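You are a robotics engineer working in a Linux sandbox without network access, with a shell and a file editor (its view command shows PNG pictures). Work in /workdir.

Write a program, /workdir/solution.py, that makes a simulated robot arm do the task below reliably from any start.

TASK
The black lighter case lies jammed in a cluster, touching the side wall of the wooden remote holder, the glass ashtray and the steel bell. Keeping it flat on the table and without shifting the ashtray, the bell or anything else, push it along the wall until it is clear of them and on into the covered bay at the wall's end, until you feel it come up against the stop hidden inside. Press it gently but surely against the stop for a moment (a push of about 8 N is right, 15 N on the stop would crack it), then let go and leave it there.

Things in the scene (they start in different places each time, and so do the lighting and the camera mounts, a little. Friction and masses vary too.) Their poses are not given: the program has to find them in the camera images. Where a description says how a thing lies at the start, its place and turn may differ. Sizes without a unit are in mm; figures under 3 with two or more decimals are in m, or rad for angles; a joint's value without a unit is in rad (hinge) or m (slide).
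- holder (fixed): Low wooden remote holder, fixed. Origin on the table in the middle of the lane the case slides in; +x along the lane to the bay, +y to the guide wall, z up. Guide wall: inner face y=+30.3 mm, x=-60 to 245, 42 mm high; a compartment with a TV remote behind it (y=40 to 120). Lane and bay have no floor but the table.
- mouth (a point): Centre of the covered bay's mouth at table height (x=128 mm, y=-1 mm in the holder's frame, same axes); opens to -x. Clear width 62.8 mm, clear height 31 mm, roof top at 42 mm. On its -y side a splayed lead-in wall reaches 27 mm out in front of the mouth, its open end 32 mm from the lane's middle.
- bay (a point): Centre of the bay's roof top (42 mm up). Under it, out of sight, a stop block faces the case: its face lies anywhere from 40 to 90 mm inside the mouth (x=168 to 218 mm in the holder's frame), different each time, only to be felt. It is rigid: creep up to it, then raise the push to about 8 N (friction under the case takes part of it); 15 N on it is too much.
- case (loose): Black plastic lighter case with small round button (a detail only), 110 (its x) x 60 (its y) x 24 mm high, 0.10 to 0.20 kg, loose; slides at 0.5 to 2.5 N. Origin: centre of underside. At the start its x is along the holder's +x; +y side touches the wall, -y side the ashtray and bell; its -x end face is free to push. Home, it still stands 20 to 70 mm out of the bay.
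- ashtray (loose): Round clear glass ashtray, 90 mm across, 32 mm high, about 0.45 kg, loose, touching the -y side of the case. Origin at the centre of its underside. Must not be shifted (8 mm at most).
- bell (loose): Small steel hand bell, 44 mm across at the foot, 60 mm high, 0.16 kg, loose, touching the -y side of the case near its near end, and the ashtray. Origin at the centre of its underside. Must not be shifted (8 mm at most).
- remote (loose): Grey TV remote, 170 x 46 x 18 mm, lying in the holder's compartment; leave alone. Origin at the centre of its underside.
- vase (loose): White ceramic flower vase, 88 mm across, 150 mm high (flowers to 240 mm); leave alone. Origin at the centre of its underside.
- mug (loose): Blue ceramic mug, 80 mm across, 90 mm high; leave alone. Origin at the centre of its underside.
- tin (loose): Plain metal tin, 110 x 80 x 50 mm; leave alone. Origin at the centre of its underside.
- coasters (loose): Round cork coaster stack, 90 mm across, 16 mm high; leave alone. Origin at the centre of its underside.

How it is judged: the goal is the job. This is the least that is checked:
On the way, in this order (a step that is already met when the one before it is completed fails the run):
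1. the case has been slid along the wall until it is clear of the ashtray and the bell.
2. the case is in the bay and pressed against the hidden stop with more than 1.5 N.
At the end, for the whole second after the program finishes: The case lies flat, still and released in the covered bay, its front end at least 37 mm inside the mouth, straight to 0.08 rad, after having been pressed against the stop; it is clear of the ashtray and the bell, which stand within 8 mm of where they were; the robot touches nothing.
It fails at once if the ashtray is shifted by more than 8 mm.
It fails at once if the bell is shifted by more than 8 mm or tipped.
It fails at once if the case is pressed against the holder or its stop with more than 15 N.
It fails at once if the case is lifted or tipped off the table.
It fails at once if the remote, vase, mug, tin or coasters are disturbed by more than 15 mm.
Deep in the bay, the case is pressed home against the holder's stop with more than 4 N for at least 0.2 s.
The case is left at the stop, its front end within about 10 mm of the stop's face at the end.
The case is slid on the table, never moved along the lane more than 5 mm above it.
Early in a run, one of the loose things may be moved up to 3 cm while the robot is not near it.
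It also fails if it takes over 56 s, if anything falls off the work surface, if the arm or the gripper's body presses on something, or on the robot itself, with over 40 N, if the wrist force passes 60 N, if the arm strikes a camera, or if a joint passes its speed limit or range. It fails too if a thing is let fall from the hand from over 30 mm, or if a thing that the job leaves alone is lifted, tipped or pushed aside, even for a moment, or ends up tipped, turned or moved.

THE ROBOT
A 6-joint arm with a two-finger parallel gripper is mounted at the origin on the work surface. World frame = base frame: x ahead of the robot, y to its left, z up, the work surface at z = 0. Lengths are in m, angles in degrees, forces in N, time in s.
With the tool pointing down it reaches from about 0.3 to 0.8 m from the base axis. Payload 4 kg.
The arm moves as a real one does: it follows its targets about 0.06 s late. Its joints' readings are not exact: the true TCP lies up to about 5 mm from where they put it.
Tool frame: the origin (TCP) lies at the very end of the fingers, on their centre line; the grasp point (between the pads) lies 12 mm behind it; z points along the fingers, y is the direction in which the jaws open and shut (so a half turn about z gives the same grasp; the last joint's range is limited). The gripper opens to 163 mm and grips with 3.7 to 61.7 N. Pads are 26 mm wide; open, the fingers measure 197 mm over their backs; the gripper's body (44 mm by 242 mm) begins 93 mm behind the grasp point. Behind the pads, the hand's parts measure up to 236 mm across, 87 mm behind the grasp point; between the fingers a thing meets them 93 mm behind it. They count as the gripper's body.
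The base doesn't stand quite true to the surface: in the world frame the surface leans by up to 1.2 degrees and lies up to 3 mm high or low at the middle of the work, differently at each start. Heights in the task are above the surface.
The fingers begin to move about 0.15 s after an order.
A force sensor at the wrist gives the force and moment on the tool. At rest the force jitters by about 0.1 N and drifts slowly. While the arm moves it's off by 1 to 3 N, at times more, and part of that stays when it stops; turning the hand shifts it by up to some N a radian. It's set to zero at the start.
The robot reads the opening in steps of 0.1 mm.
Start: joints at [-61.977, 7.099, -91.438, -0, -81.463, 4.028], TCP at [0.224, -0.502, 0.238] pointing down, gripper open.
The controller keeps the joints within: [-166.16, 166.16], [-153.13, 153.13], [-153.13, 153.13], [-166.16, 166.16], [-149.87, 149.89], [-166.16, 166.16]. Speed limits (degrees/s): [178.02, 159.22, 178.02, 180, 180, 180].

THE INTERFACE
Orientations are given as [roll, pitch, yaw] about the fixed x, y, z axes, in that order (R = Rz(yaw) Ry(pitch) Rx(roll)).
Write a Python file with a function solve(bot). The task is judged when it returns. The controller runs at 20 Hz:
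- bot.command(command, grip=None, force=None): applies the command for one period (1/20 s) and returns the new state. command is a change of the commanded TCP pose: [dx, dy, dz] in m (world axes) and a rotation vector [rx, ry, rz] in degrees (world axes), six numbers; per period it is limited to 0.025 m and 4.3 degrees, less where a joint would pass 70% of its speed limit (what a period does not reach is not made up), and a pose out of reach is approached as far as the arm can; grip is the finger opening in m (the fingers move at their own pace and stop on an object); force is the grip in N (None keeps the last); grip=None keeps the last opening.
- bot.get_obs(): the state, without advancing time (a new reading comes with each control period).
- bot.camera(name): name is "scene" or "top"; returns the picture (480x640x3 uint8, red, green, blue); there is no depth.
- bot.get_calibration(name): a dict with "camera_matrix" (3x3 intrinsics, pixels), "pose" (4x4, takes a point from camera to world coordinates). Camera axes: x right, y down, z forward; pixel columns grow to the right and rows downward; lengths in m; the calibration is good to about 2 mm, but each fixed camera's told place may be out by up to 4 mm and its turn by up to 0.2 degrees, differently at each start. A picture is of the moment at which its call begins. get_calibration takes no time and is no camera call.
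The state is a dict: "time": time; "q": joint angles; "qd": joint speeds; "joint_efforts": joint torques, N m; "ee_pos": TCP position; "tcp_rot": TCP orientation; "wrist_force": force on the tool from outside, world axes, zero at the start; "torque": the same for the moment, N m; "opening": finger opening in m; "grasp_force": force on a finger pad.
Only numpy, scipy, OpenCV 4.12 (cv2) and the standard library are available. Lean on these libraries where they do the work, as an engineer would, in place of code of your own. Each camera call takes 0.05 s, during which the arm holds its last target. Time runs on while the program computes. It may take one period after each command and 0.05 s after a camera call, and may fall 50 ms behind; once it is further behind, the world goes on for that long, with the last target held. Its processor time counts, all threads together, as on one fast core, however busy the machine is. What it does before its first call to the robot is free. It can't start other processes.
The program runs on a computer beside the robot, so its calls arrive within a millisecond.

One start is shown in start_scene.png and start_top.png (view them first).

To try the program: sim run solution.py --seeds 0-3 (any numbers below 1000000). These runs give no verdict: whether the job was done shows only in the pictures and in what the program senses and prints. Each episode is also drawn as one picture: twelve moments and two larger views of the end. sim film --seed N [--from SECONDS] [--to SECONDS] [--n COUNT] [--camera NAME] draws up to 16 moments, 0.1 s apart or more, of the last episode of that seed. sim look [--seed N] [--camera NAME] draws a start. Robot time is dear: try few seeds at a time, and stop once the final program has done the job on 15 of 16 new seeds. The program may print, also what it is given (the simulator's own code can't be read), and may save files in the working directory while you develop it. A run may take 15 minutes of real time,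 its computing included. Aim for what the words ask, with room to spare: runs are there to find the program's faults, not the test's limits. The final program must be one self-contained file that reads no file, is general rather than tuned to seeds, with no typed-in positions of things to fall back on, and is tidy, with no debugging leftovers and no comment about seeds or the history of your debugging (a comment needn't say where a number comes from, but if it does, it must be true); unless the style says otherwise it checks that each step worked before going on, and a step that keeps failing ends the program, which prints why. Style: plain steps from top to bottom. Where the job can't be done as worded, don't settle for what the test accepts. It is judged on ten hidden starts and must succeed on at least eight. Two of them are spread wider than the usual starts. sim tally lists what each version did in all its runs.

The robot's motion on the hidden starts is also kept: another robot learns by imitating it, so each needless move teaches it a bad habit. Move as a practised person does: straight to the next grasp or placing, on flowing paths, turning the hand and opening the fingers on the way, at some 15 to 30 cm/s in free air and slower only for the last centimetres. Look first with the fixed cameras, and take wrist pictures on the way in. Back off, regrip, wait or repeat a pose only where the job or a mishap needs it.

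View /workdir/start_scene.png

View /workdir/start_top.png

```bash
cd /workdir; ls -la; sim --help; sim run --help; sim look --help; sim film --help; nproc
```

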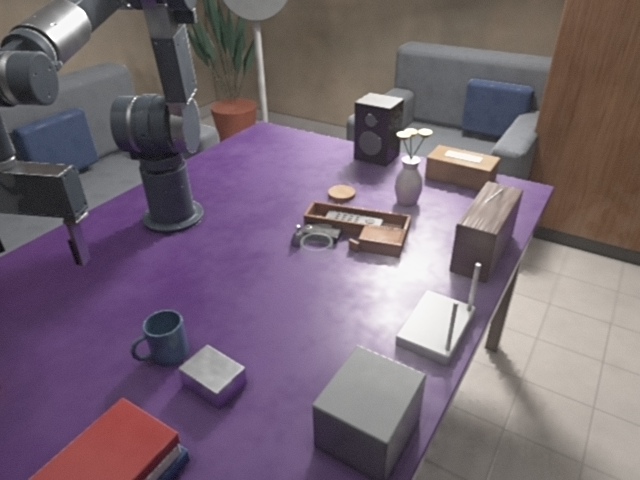

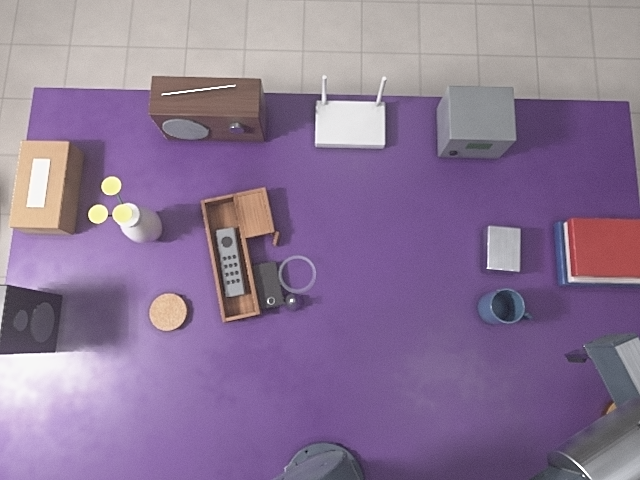

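```text
total 796
drwxr-xr-x  3 agent agent   4096 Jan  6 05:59 .
drwxr-xr-x 23 root  root    4096 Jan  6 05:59 ..
drwxr-xr-x  2 agent agent   4096 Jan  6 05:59 pics
-rw-r--r--  1 agent agent 392566 Jan  1  1970 start_scene.png
-rw-r--r--  1 agent agent 407133 Jan  1  1970 start_top.png
usage: sim [-h] {run,look,film,tally} ...

positional arguments:
  {run,look,film,tally}

options:
  -h, --help            show this help message and exit
usage: sim run [-h] [--seeds SEEDS] [--film] program

positional arguments:
  program

options:
  -h, --help     show this help message and exit
  --seeds SEEDS
  --film
usage: sim look [-h] [--seed SEED] [--camera CAMERA]

options:
  -h, --help       show this help message and exit
  --seed SEED
  --camera CAMERA
usage: sim film [-h] [--seed SEED] [--from START] [--to STOP] [--n N]
                [--camera CAMERA]

options:
  -h, --help       show this help message and exit
  --seed SEED
  --from START
  --to STOP
  --n N
  --camera CAMERA
4
```

```bash
cd /workdir; for s in 0 1 2; do sim look --seed $s; done; sim look --seed 0 --camera top; ls -la pics; python3 -c "import matplotlib" ; python3 -V
```

```bash
cd /workdir; python3 -c "
import cv2
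a=cv2.imread('start_top.png')[170:340,180:340];b=cv2.imread('start_scene.png')[160:290,270:430]
a=cv2.resize(a,None,fx=6,fy=6,interpolation=cv2.INTER_CUBIC);b=cv2.resize(b,None,fx=6,fy=6,interpolation=cv2.INTER_CUBIC)
cv2.imwrite('/tmp/a.png',a);cv2.imwrite('/tmp/b.png',b)"
```

View /tmp/a.png

View /tmp/b.png

```text
picture: /workdir/pics/look_1.png
picture: /workdir/pics/look_2.png
picture: /workdir/pics/look_3.png
picture: /workdir/pics/look_4.png
total 1584
drwxr-xr-x 2 agent agent   4096 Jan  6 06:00 .
drwxr-xr-x 3 agent agent   4096 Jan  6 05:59 ..
-rw-r--r-- 1 agent agent 395501 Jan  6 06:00 look_1.png
-rw-r--r-- 1 agent agent 390156 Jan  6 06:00 look_2.png
-rw-r--r-- 1 agent agent 407283 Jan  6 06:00 look_3.png
-rw-r--r-- 1 agent agent 412306 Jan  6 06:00 look_4.png
Python 3.13.15
Traceback (most recent call last):
  File "<string>", line 1, in <module>
    import matplotlib
ModuleNotFoundError: No module named 'matplotlib'
```

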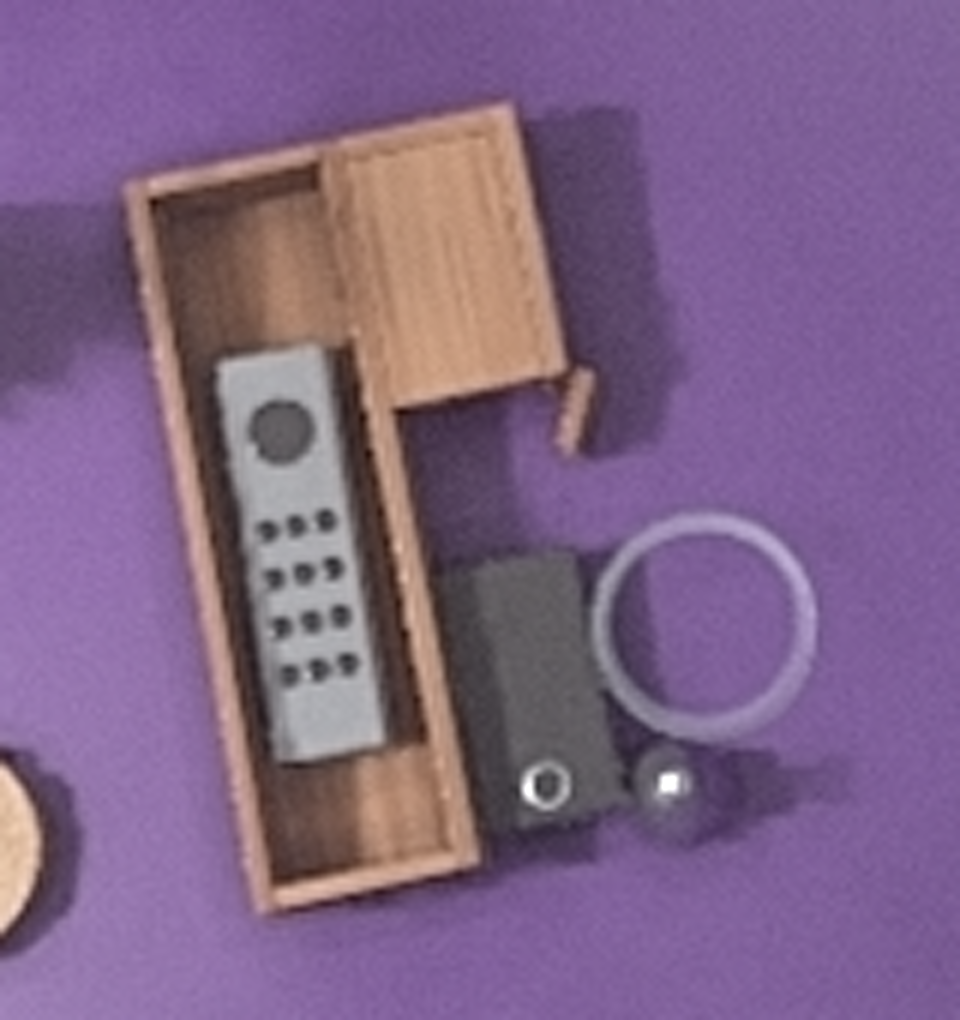

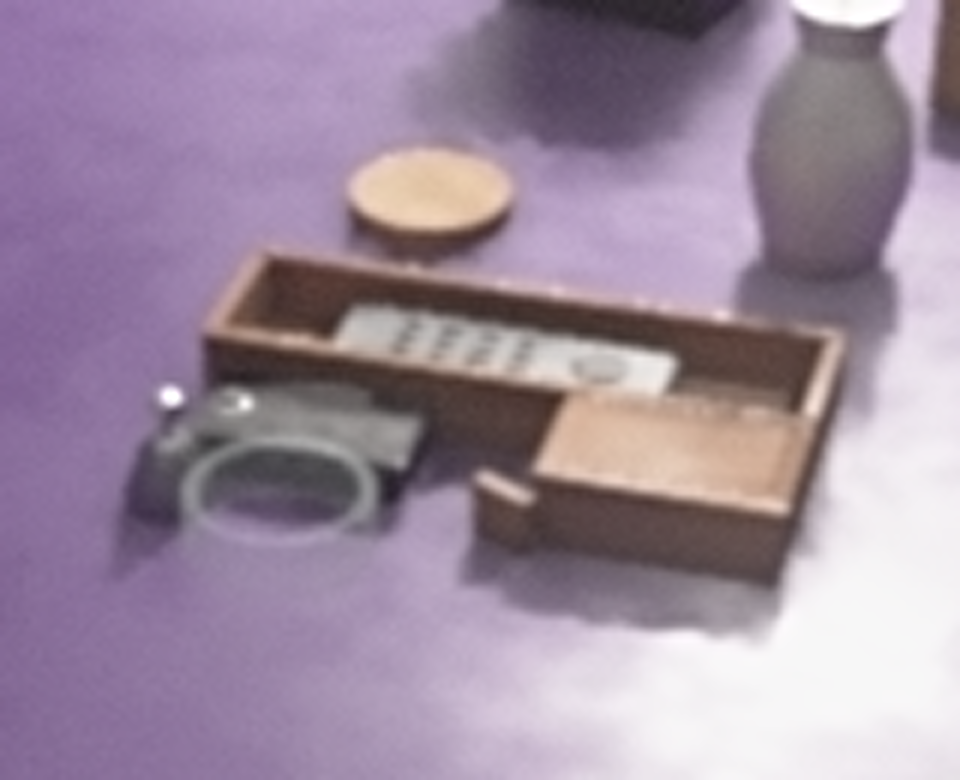

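```bash
cd /workdir; for s in 1 2 3 4 5 6 7 8; do sim look --seed $s --camera top; done; python3 -c "
import cv2,numpy as np
im=[cv2.imread(f'pics/look_{i}.png') for i in range(4,13)]
cv2.imwrite('/tmp/a.png',np.vstack([np.hstack(im[i:i+3]) for i in (0,3,6)]))
im=[cv2.imread(f'pics/look_{i}.png') for i in range(1,4)]
cv2.imwrite('/tmp/b.png',np.hstack(im))"
```

View /tmp/a.png

View /tmp/b.png

```text
picture: /workdir/pics/look_5.png
picture: /workdir/pics/look_6.png
picture: /workdir/pics/look_7.png
picture: /workdir/pics/look_8.png
picture: /workdir/pics/look_9.png
picture: /workdir/pics/look_10.png
picture: /workdir/pics/look_11.png
picture: /workdir/pics/look_12.png
```

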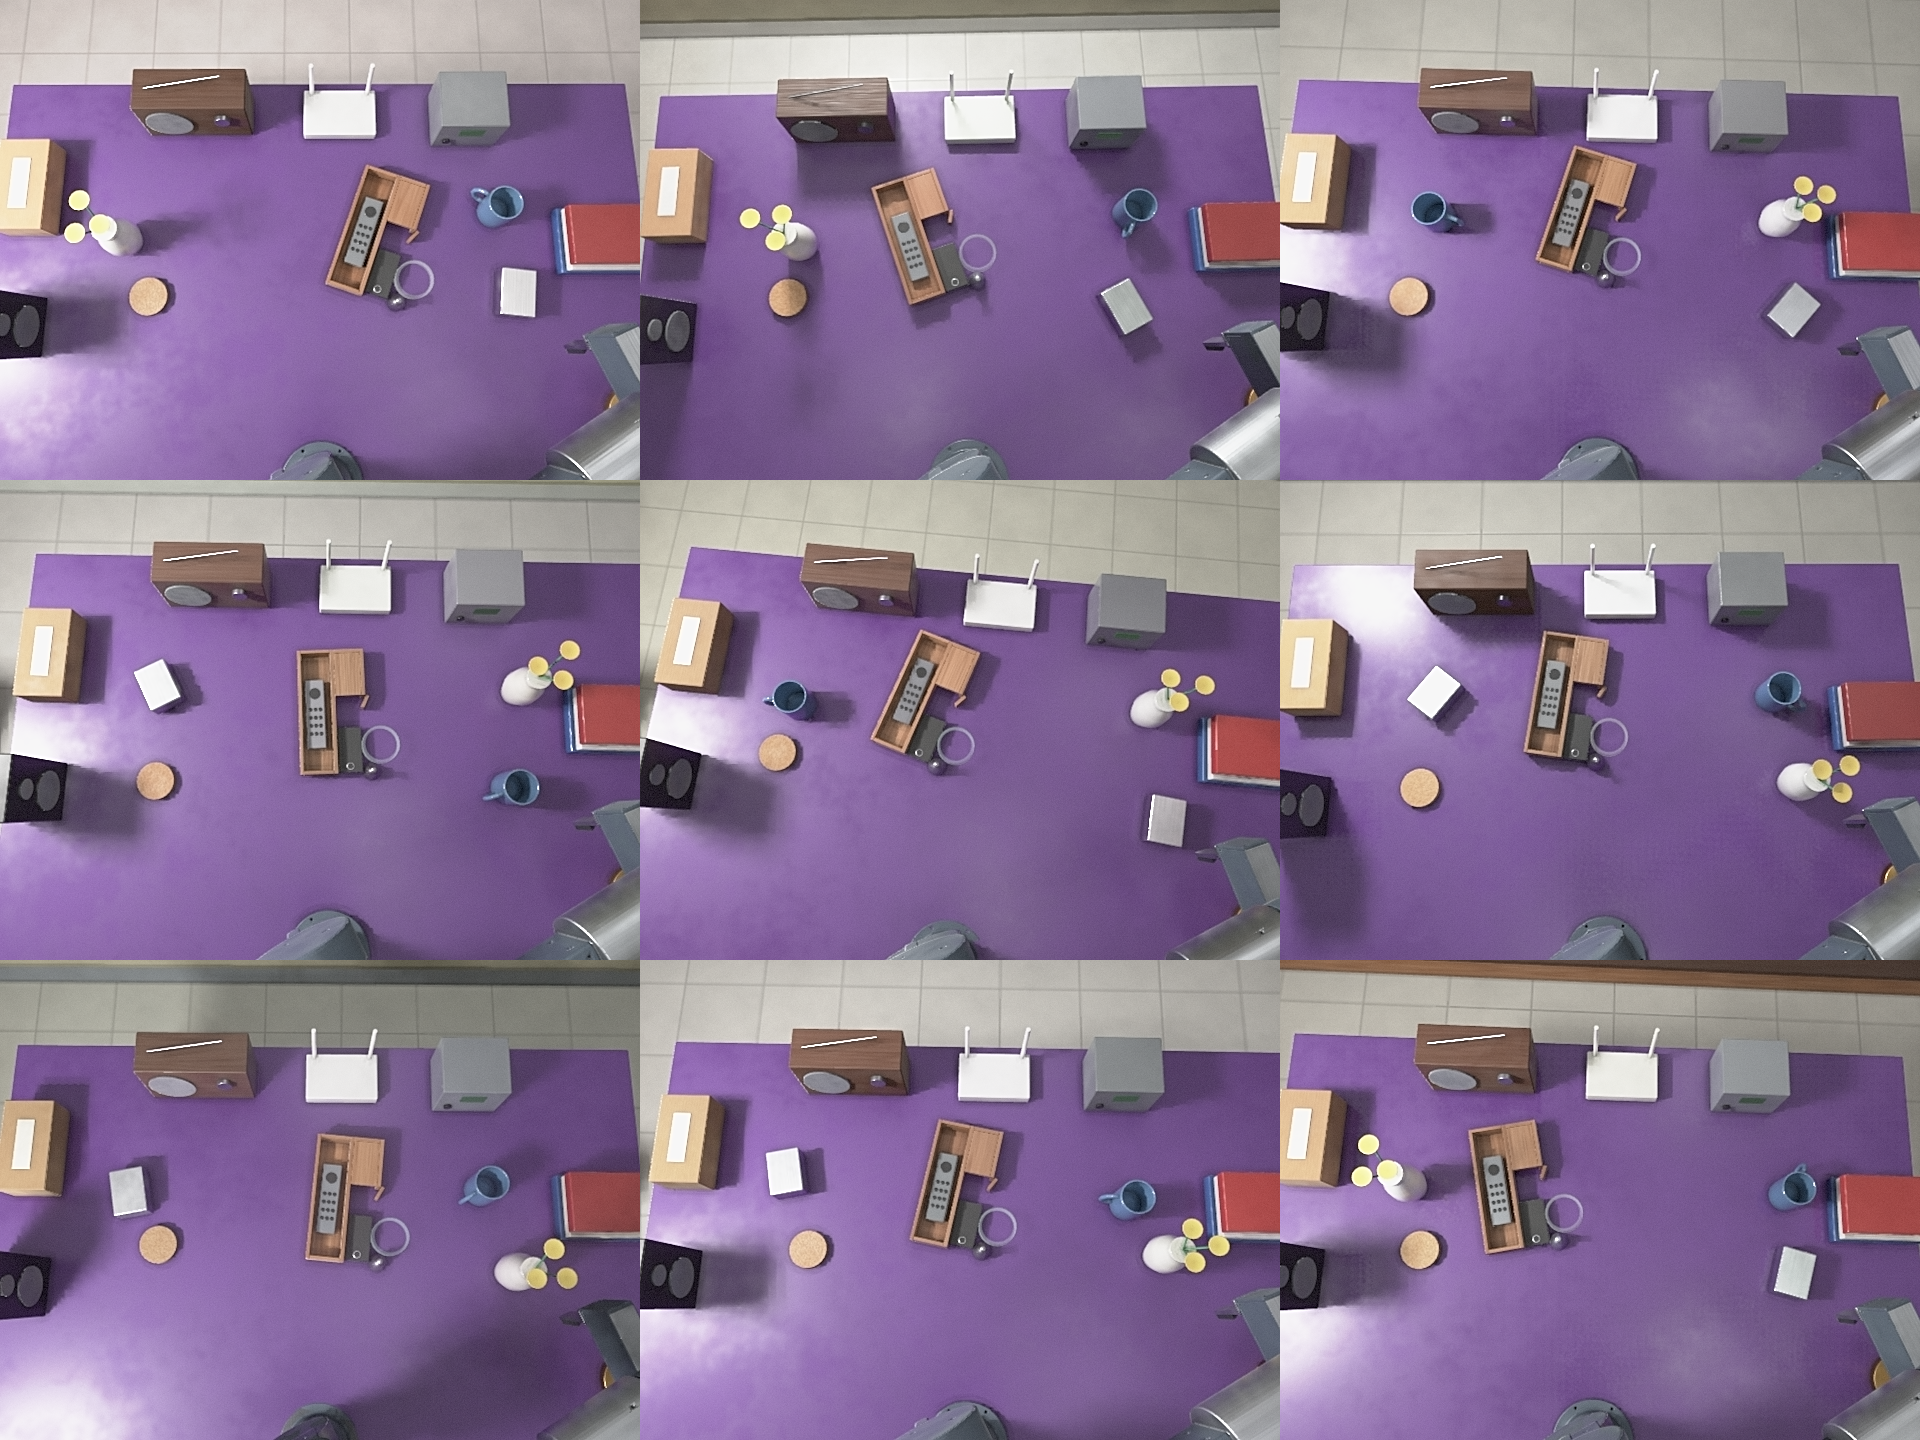

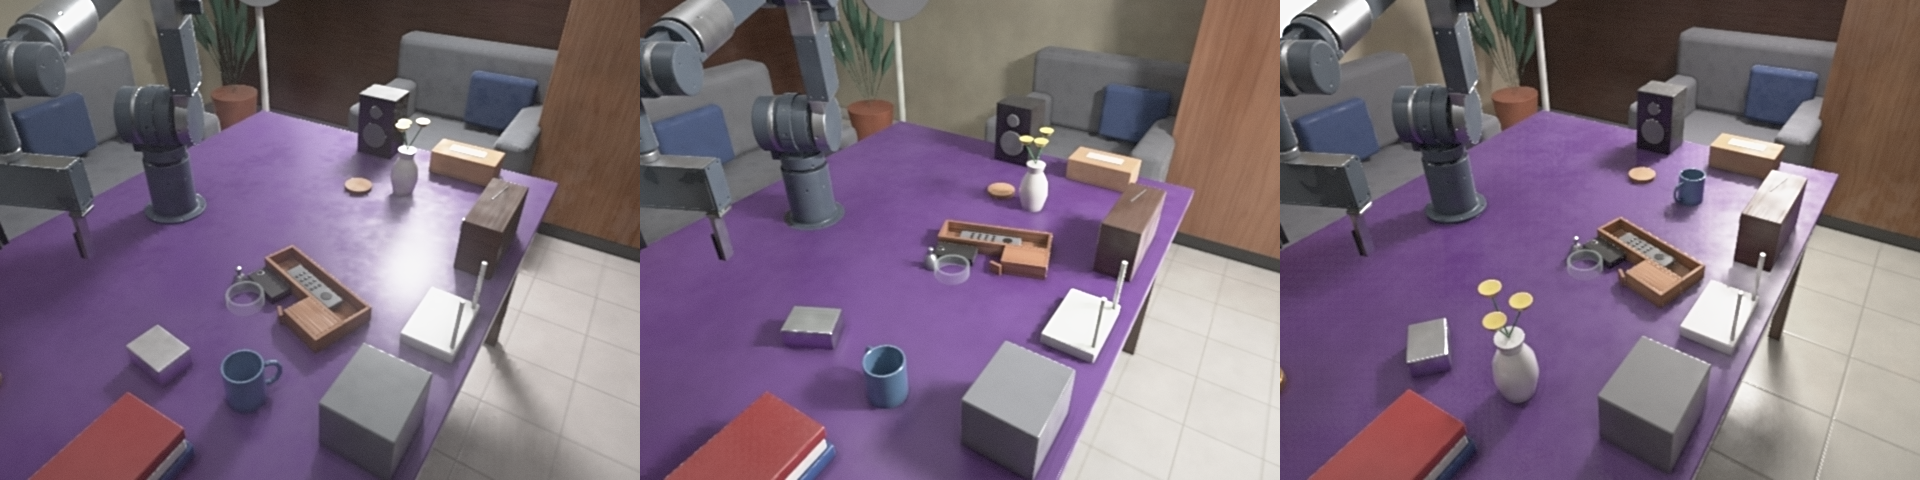

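```bash
cd /workdir; mkdir -p data; cat > grab.py <<'E'
import numpy as np, os, pickle, time
def solve(bot):
    d={n:(bot.camera(n),bot.get_calibration(n)) for n in ("top","scene")}
    d['obs']=bot.get_obs()
    k=int(d['top'][0].astype(np.int64).sum())
    pickle.dump(d,open(f'data/g_{time.time_ns()}.pkl','wb'))
    print(d['top'][1],d['scene'][1],d['obs'])
E
time sim run grab.py --seeds 0-15 > grab.log; head -50 grab.log; ls data
```

```text
seed 0: ran (1.45 s, 0.05 s of it while the program computed)
  peaks (forces smoothed over 0.04 s; joint_speed as a share of its limit): {'wrist_N': 0.03, 'joint_speed': 0.0}
  printed:
    {'camera_matrix': array([[490.85938843,   0.        , 318.11565599],
           [  0.        , 490.85938843, 246.19403947],
           [  0.        ,   0.        ,   1.        ]]), 'pose': array([[-0.00587265, -0.98209087,  0.1883163 ,  0.31953543],
           [-0.9999404 ,  0.00750055,  0.00793301, -0.00382349],
           [-0.00920341, -0.18825849, -0.98207639,  1.18015676],
           [ 0.        ,  0.        ,  0.        ,  1.        ]])} {'camera_matrix': array([[491.84543274,   0.        , 322.9274133 ],
           [  0.        , 491.84543274, 246.41319779],
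           [  0.        ,   0.        ,   1.        ]]), 'pose': array([[ 0.85039272,  0.31128632, -0.42418515,  1.07106231],
           [ 0.52611058, -0.49340699,  0.69264508, -0.87286757],
           [ 0.00631502, -0.81218863, -0.58336074,  0.80505552],
           [ 0.        ,  0.        ,  0.        ,  1.        ]])} {'time': 0.1, 'q': array([-6.19763480e+01,  7.12382189e+00, -9.15041937e+01,  2.68191025e-03,
           -8.14631370e+01,  4.02803972e+00]), 'qd': array([ 0.01455888, -0.03279177,  0.04156177,  0.02416727, -0.00354891,
            0.0339317 ]), 'joint_efforts': array([-1.55791084e-01, -3.77099645e+01,  2.35693927e+01, -8.91586570e-01,
            6.83437267e-02,  2.72784782e-02]), 'ee_pos': array([ 0.22344865, -0.50199275,  0.23767296]), 'tcp_rot': array([ 1.79996242e+02,  9.11136292e-02, -6.60047909e+01]), 'wrist_force': array([-0.00883897, -0.12221455,  0.04703513]), 'torque': array([-0.00195282, -0.00285553, -0.00209654]), 'grasp_force': 0.0, 'opening': 0.163308}
seed 1: ran (1.46 s, 0.06 s of it while the program computed)
  peaks (forces smoothed over 0.04 s; joint_speed as a share of its limit): {'wrist_N': 0.05, 'joint_speed': 0.0}
  printed:
    {'camera_matrix': array([[490.85938843,   0.        , 318.11565599],
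           [  0.        , 490.85938843, 246.19403947],
           [  0.        ,   0.        ,   1.        ]]), 'pose': array([[-0.01991333, -0.98340698,  0.18031688,  0.32400944],
           [-0.99979987,  0.0199325 , -0.00170579,  0.02044995],
           [-0.00191668, -0.18031476, -0.98360709,  1.20363301],
           [ 0.        ,  0.        ,  0.        ,  1.        ]])} {'camera_matrix': array([[491.84543274,   0.        , 322.9274133 ],
           [  0.        , 491.84543274, 246.41319779],
           [  0.        ,   0.        ,   1.        ]]), 'pose': array([[ 0.85469418,  0.28363436, -0.43479812,  1.08547864],
           [ 0.51907104, -0.47973582,  0.70740285, -0.88500331],
           [-0.00794447, -0.83030421, -0.5572538 ,  0.76769805],
           [ 0.        ,  0.        ,  0.        ,  1.        ]])} {'time': 0.1, 'q': array([-6.19774351e+01,  7.12392737e+00, -9.15042043e+01,  3.13390098e-03,
           -8.14635726e+01,  4.02805025e+00]), 'qd': array([ 0.0253372 , -0.012401  ,  0.09350792,  0.07881736,  0.00873414,
           -0.00561016]), 'joint_efforts': array([ 3.84922054e-01, -3.78175086e+01,  2.35464956e+01, -7.67006776e-01,
            1.49051680e-03,  5.07124380e-02]), 'ee_pos': array([ 0.22344014, -0.50199321,  0.23767144]), 'tcp_rot': array([ 1.79996649e+02,  9.16954791e-02, -6.60059557e+01]), 'wrist_force': array([ 0.1916115 , -0.0282887 ,  0.04082267]), 'torque': array([ 0.00183694,  0.00524133, -0.00173071]), 'grasp_force': 0.0, 'opening': 0.163308}
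seed 2: ran (1.46 s, 0.06 s of it while the program computed)
  peaks (forces smoothed over 0.04 s; joint_speed as a share of its limit): {'wrist_N': 0.03, 'joint_speed': 0.0}
  printed:
    {'camera_matrix': array([[490.85938843,   0.        , 318.11565599],
           [  0.        , 490.85938843, 246.19403947],
           [  0.        ,   0.        ,   1.        ]]), 'pose': array([[ 0.01461401, -0.98074733,  0.19473341,  0.30954006],
           [-0.99978641, -0.01717911, -0.01148994,  0.02035552],
           [ 0.01461408, -0.1945239 , -0.98078891,  1.20209188],
           [ 0.        ,  0.        ,  0.        ,  1.        ]])} {'camera_matrix': array([[491.84543274,   0.        , 322.9274133 ],
           [  0.        , 491.84543274, 246.41319779],
           [  0.        ,   0.        ,   1.        ]]), 'pose': array([[ 0.8509565 ,  0.2983491 , -0.43227405,  1.08792299],
           [ 0.52511477, -0.50094991,  0.68797068, -0.87033279],
           [-0.01129221, -0.81242661, -0.5829541 ,  0.78930848],
           [ 0.        ,  0.        ,  0.        ,  1.        ]])} {'time': 0.1583, 'q': array([-6.19768594e+01,  7.12350631e+00, -9.15041574e+01,  2.92236392e-03,
           -8.14629009e+01,  4.02847546e+00]), 'qd': array([-0.0043624 ,  0.0247315 , -0.00513729,  0.0219692 , -0.0232268 ,
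           -0.04106108]), 'joint_efforts': array([-3.89381544e-01, -3.80512580e+01,  2.34963584e+01, -7.69332601e-01,
g_1799215327520678623.pkl
g_1799215327848879945.pkl
g_1799215327965639910.pkl
g_1799215328091400387.pkl
g_1799215331796341174.pkl
g_1799215333232674398.pkl
g_1799215333317591445.pkl
g_1799215333569869927.pkl
g_1799215335509009426.pkl
g_1799215346625299364.pkl
g_1799215347363835985.pkl
g_1799215347510295007.pkl
g_1799215348856208083.pkl
g_1799215351164301881.pkl
g_1799215352248768138.pkl
g_1799215352819081180.pkl

real	0m42.141s
user	0m0.040s
sys	0m0.008s
```

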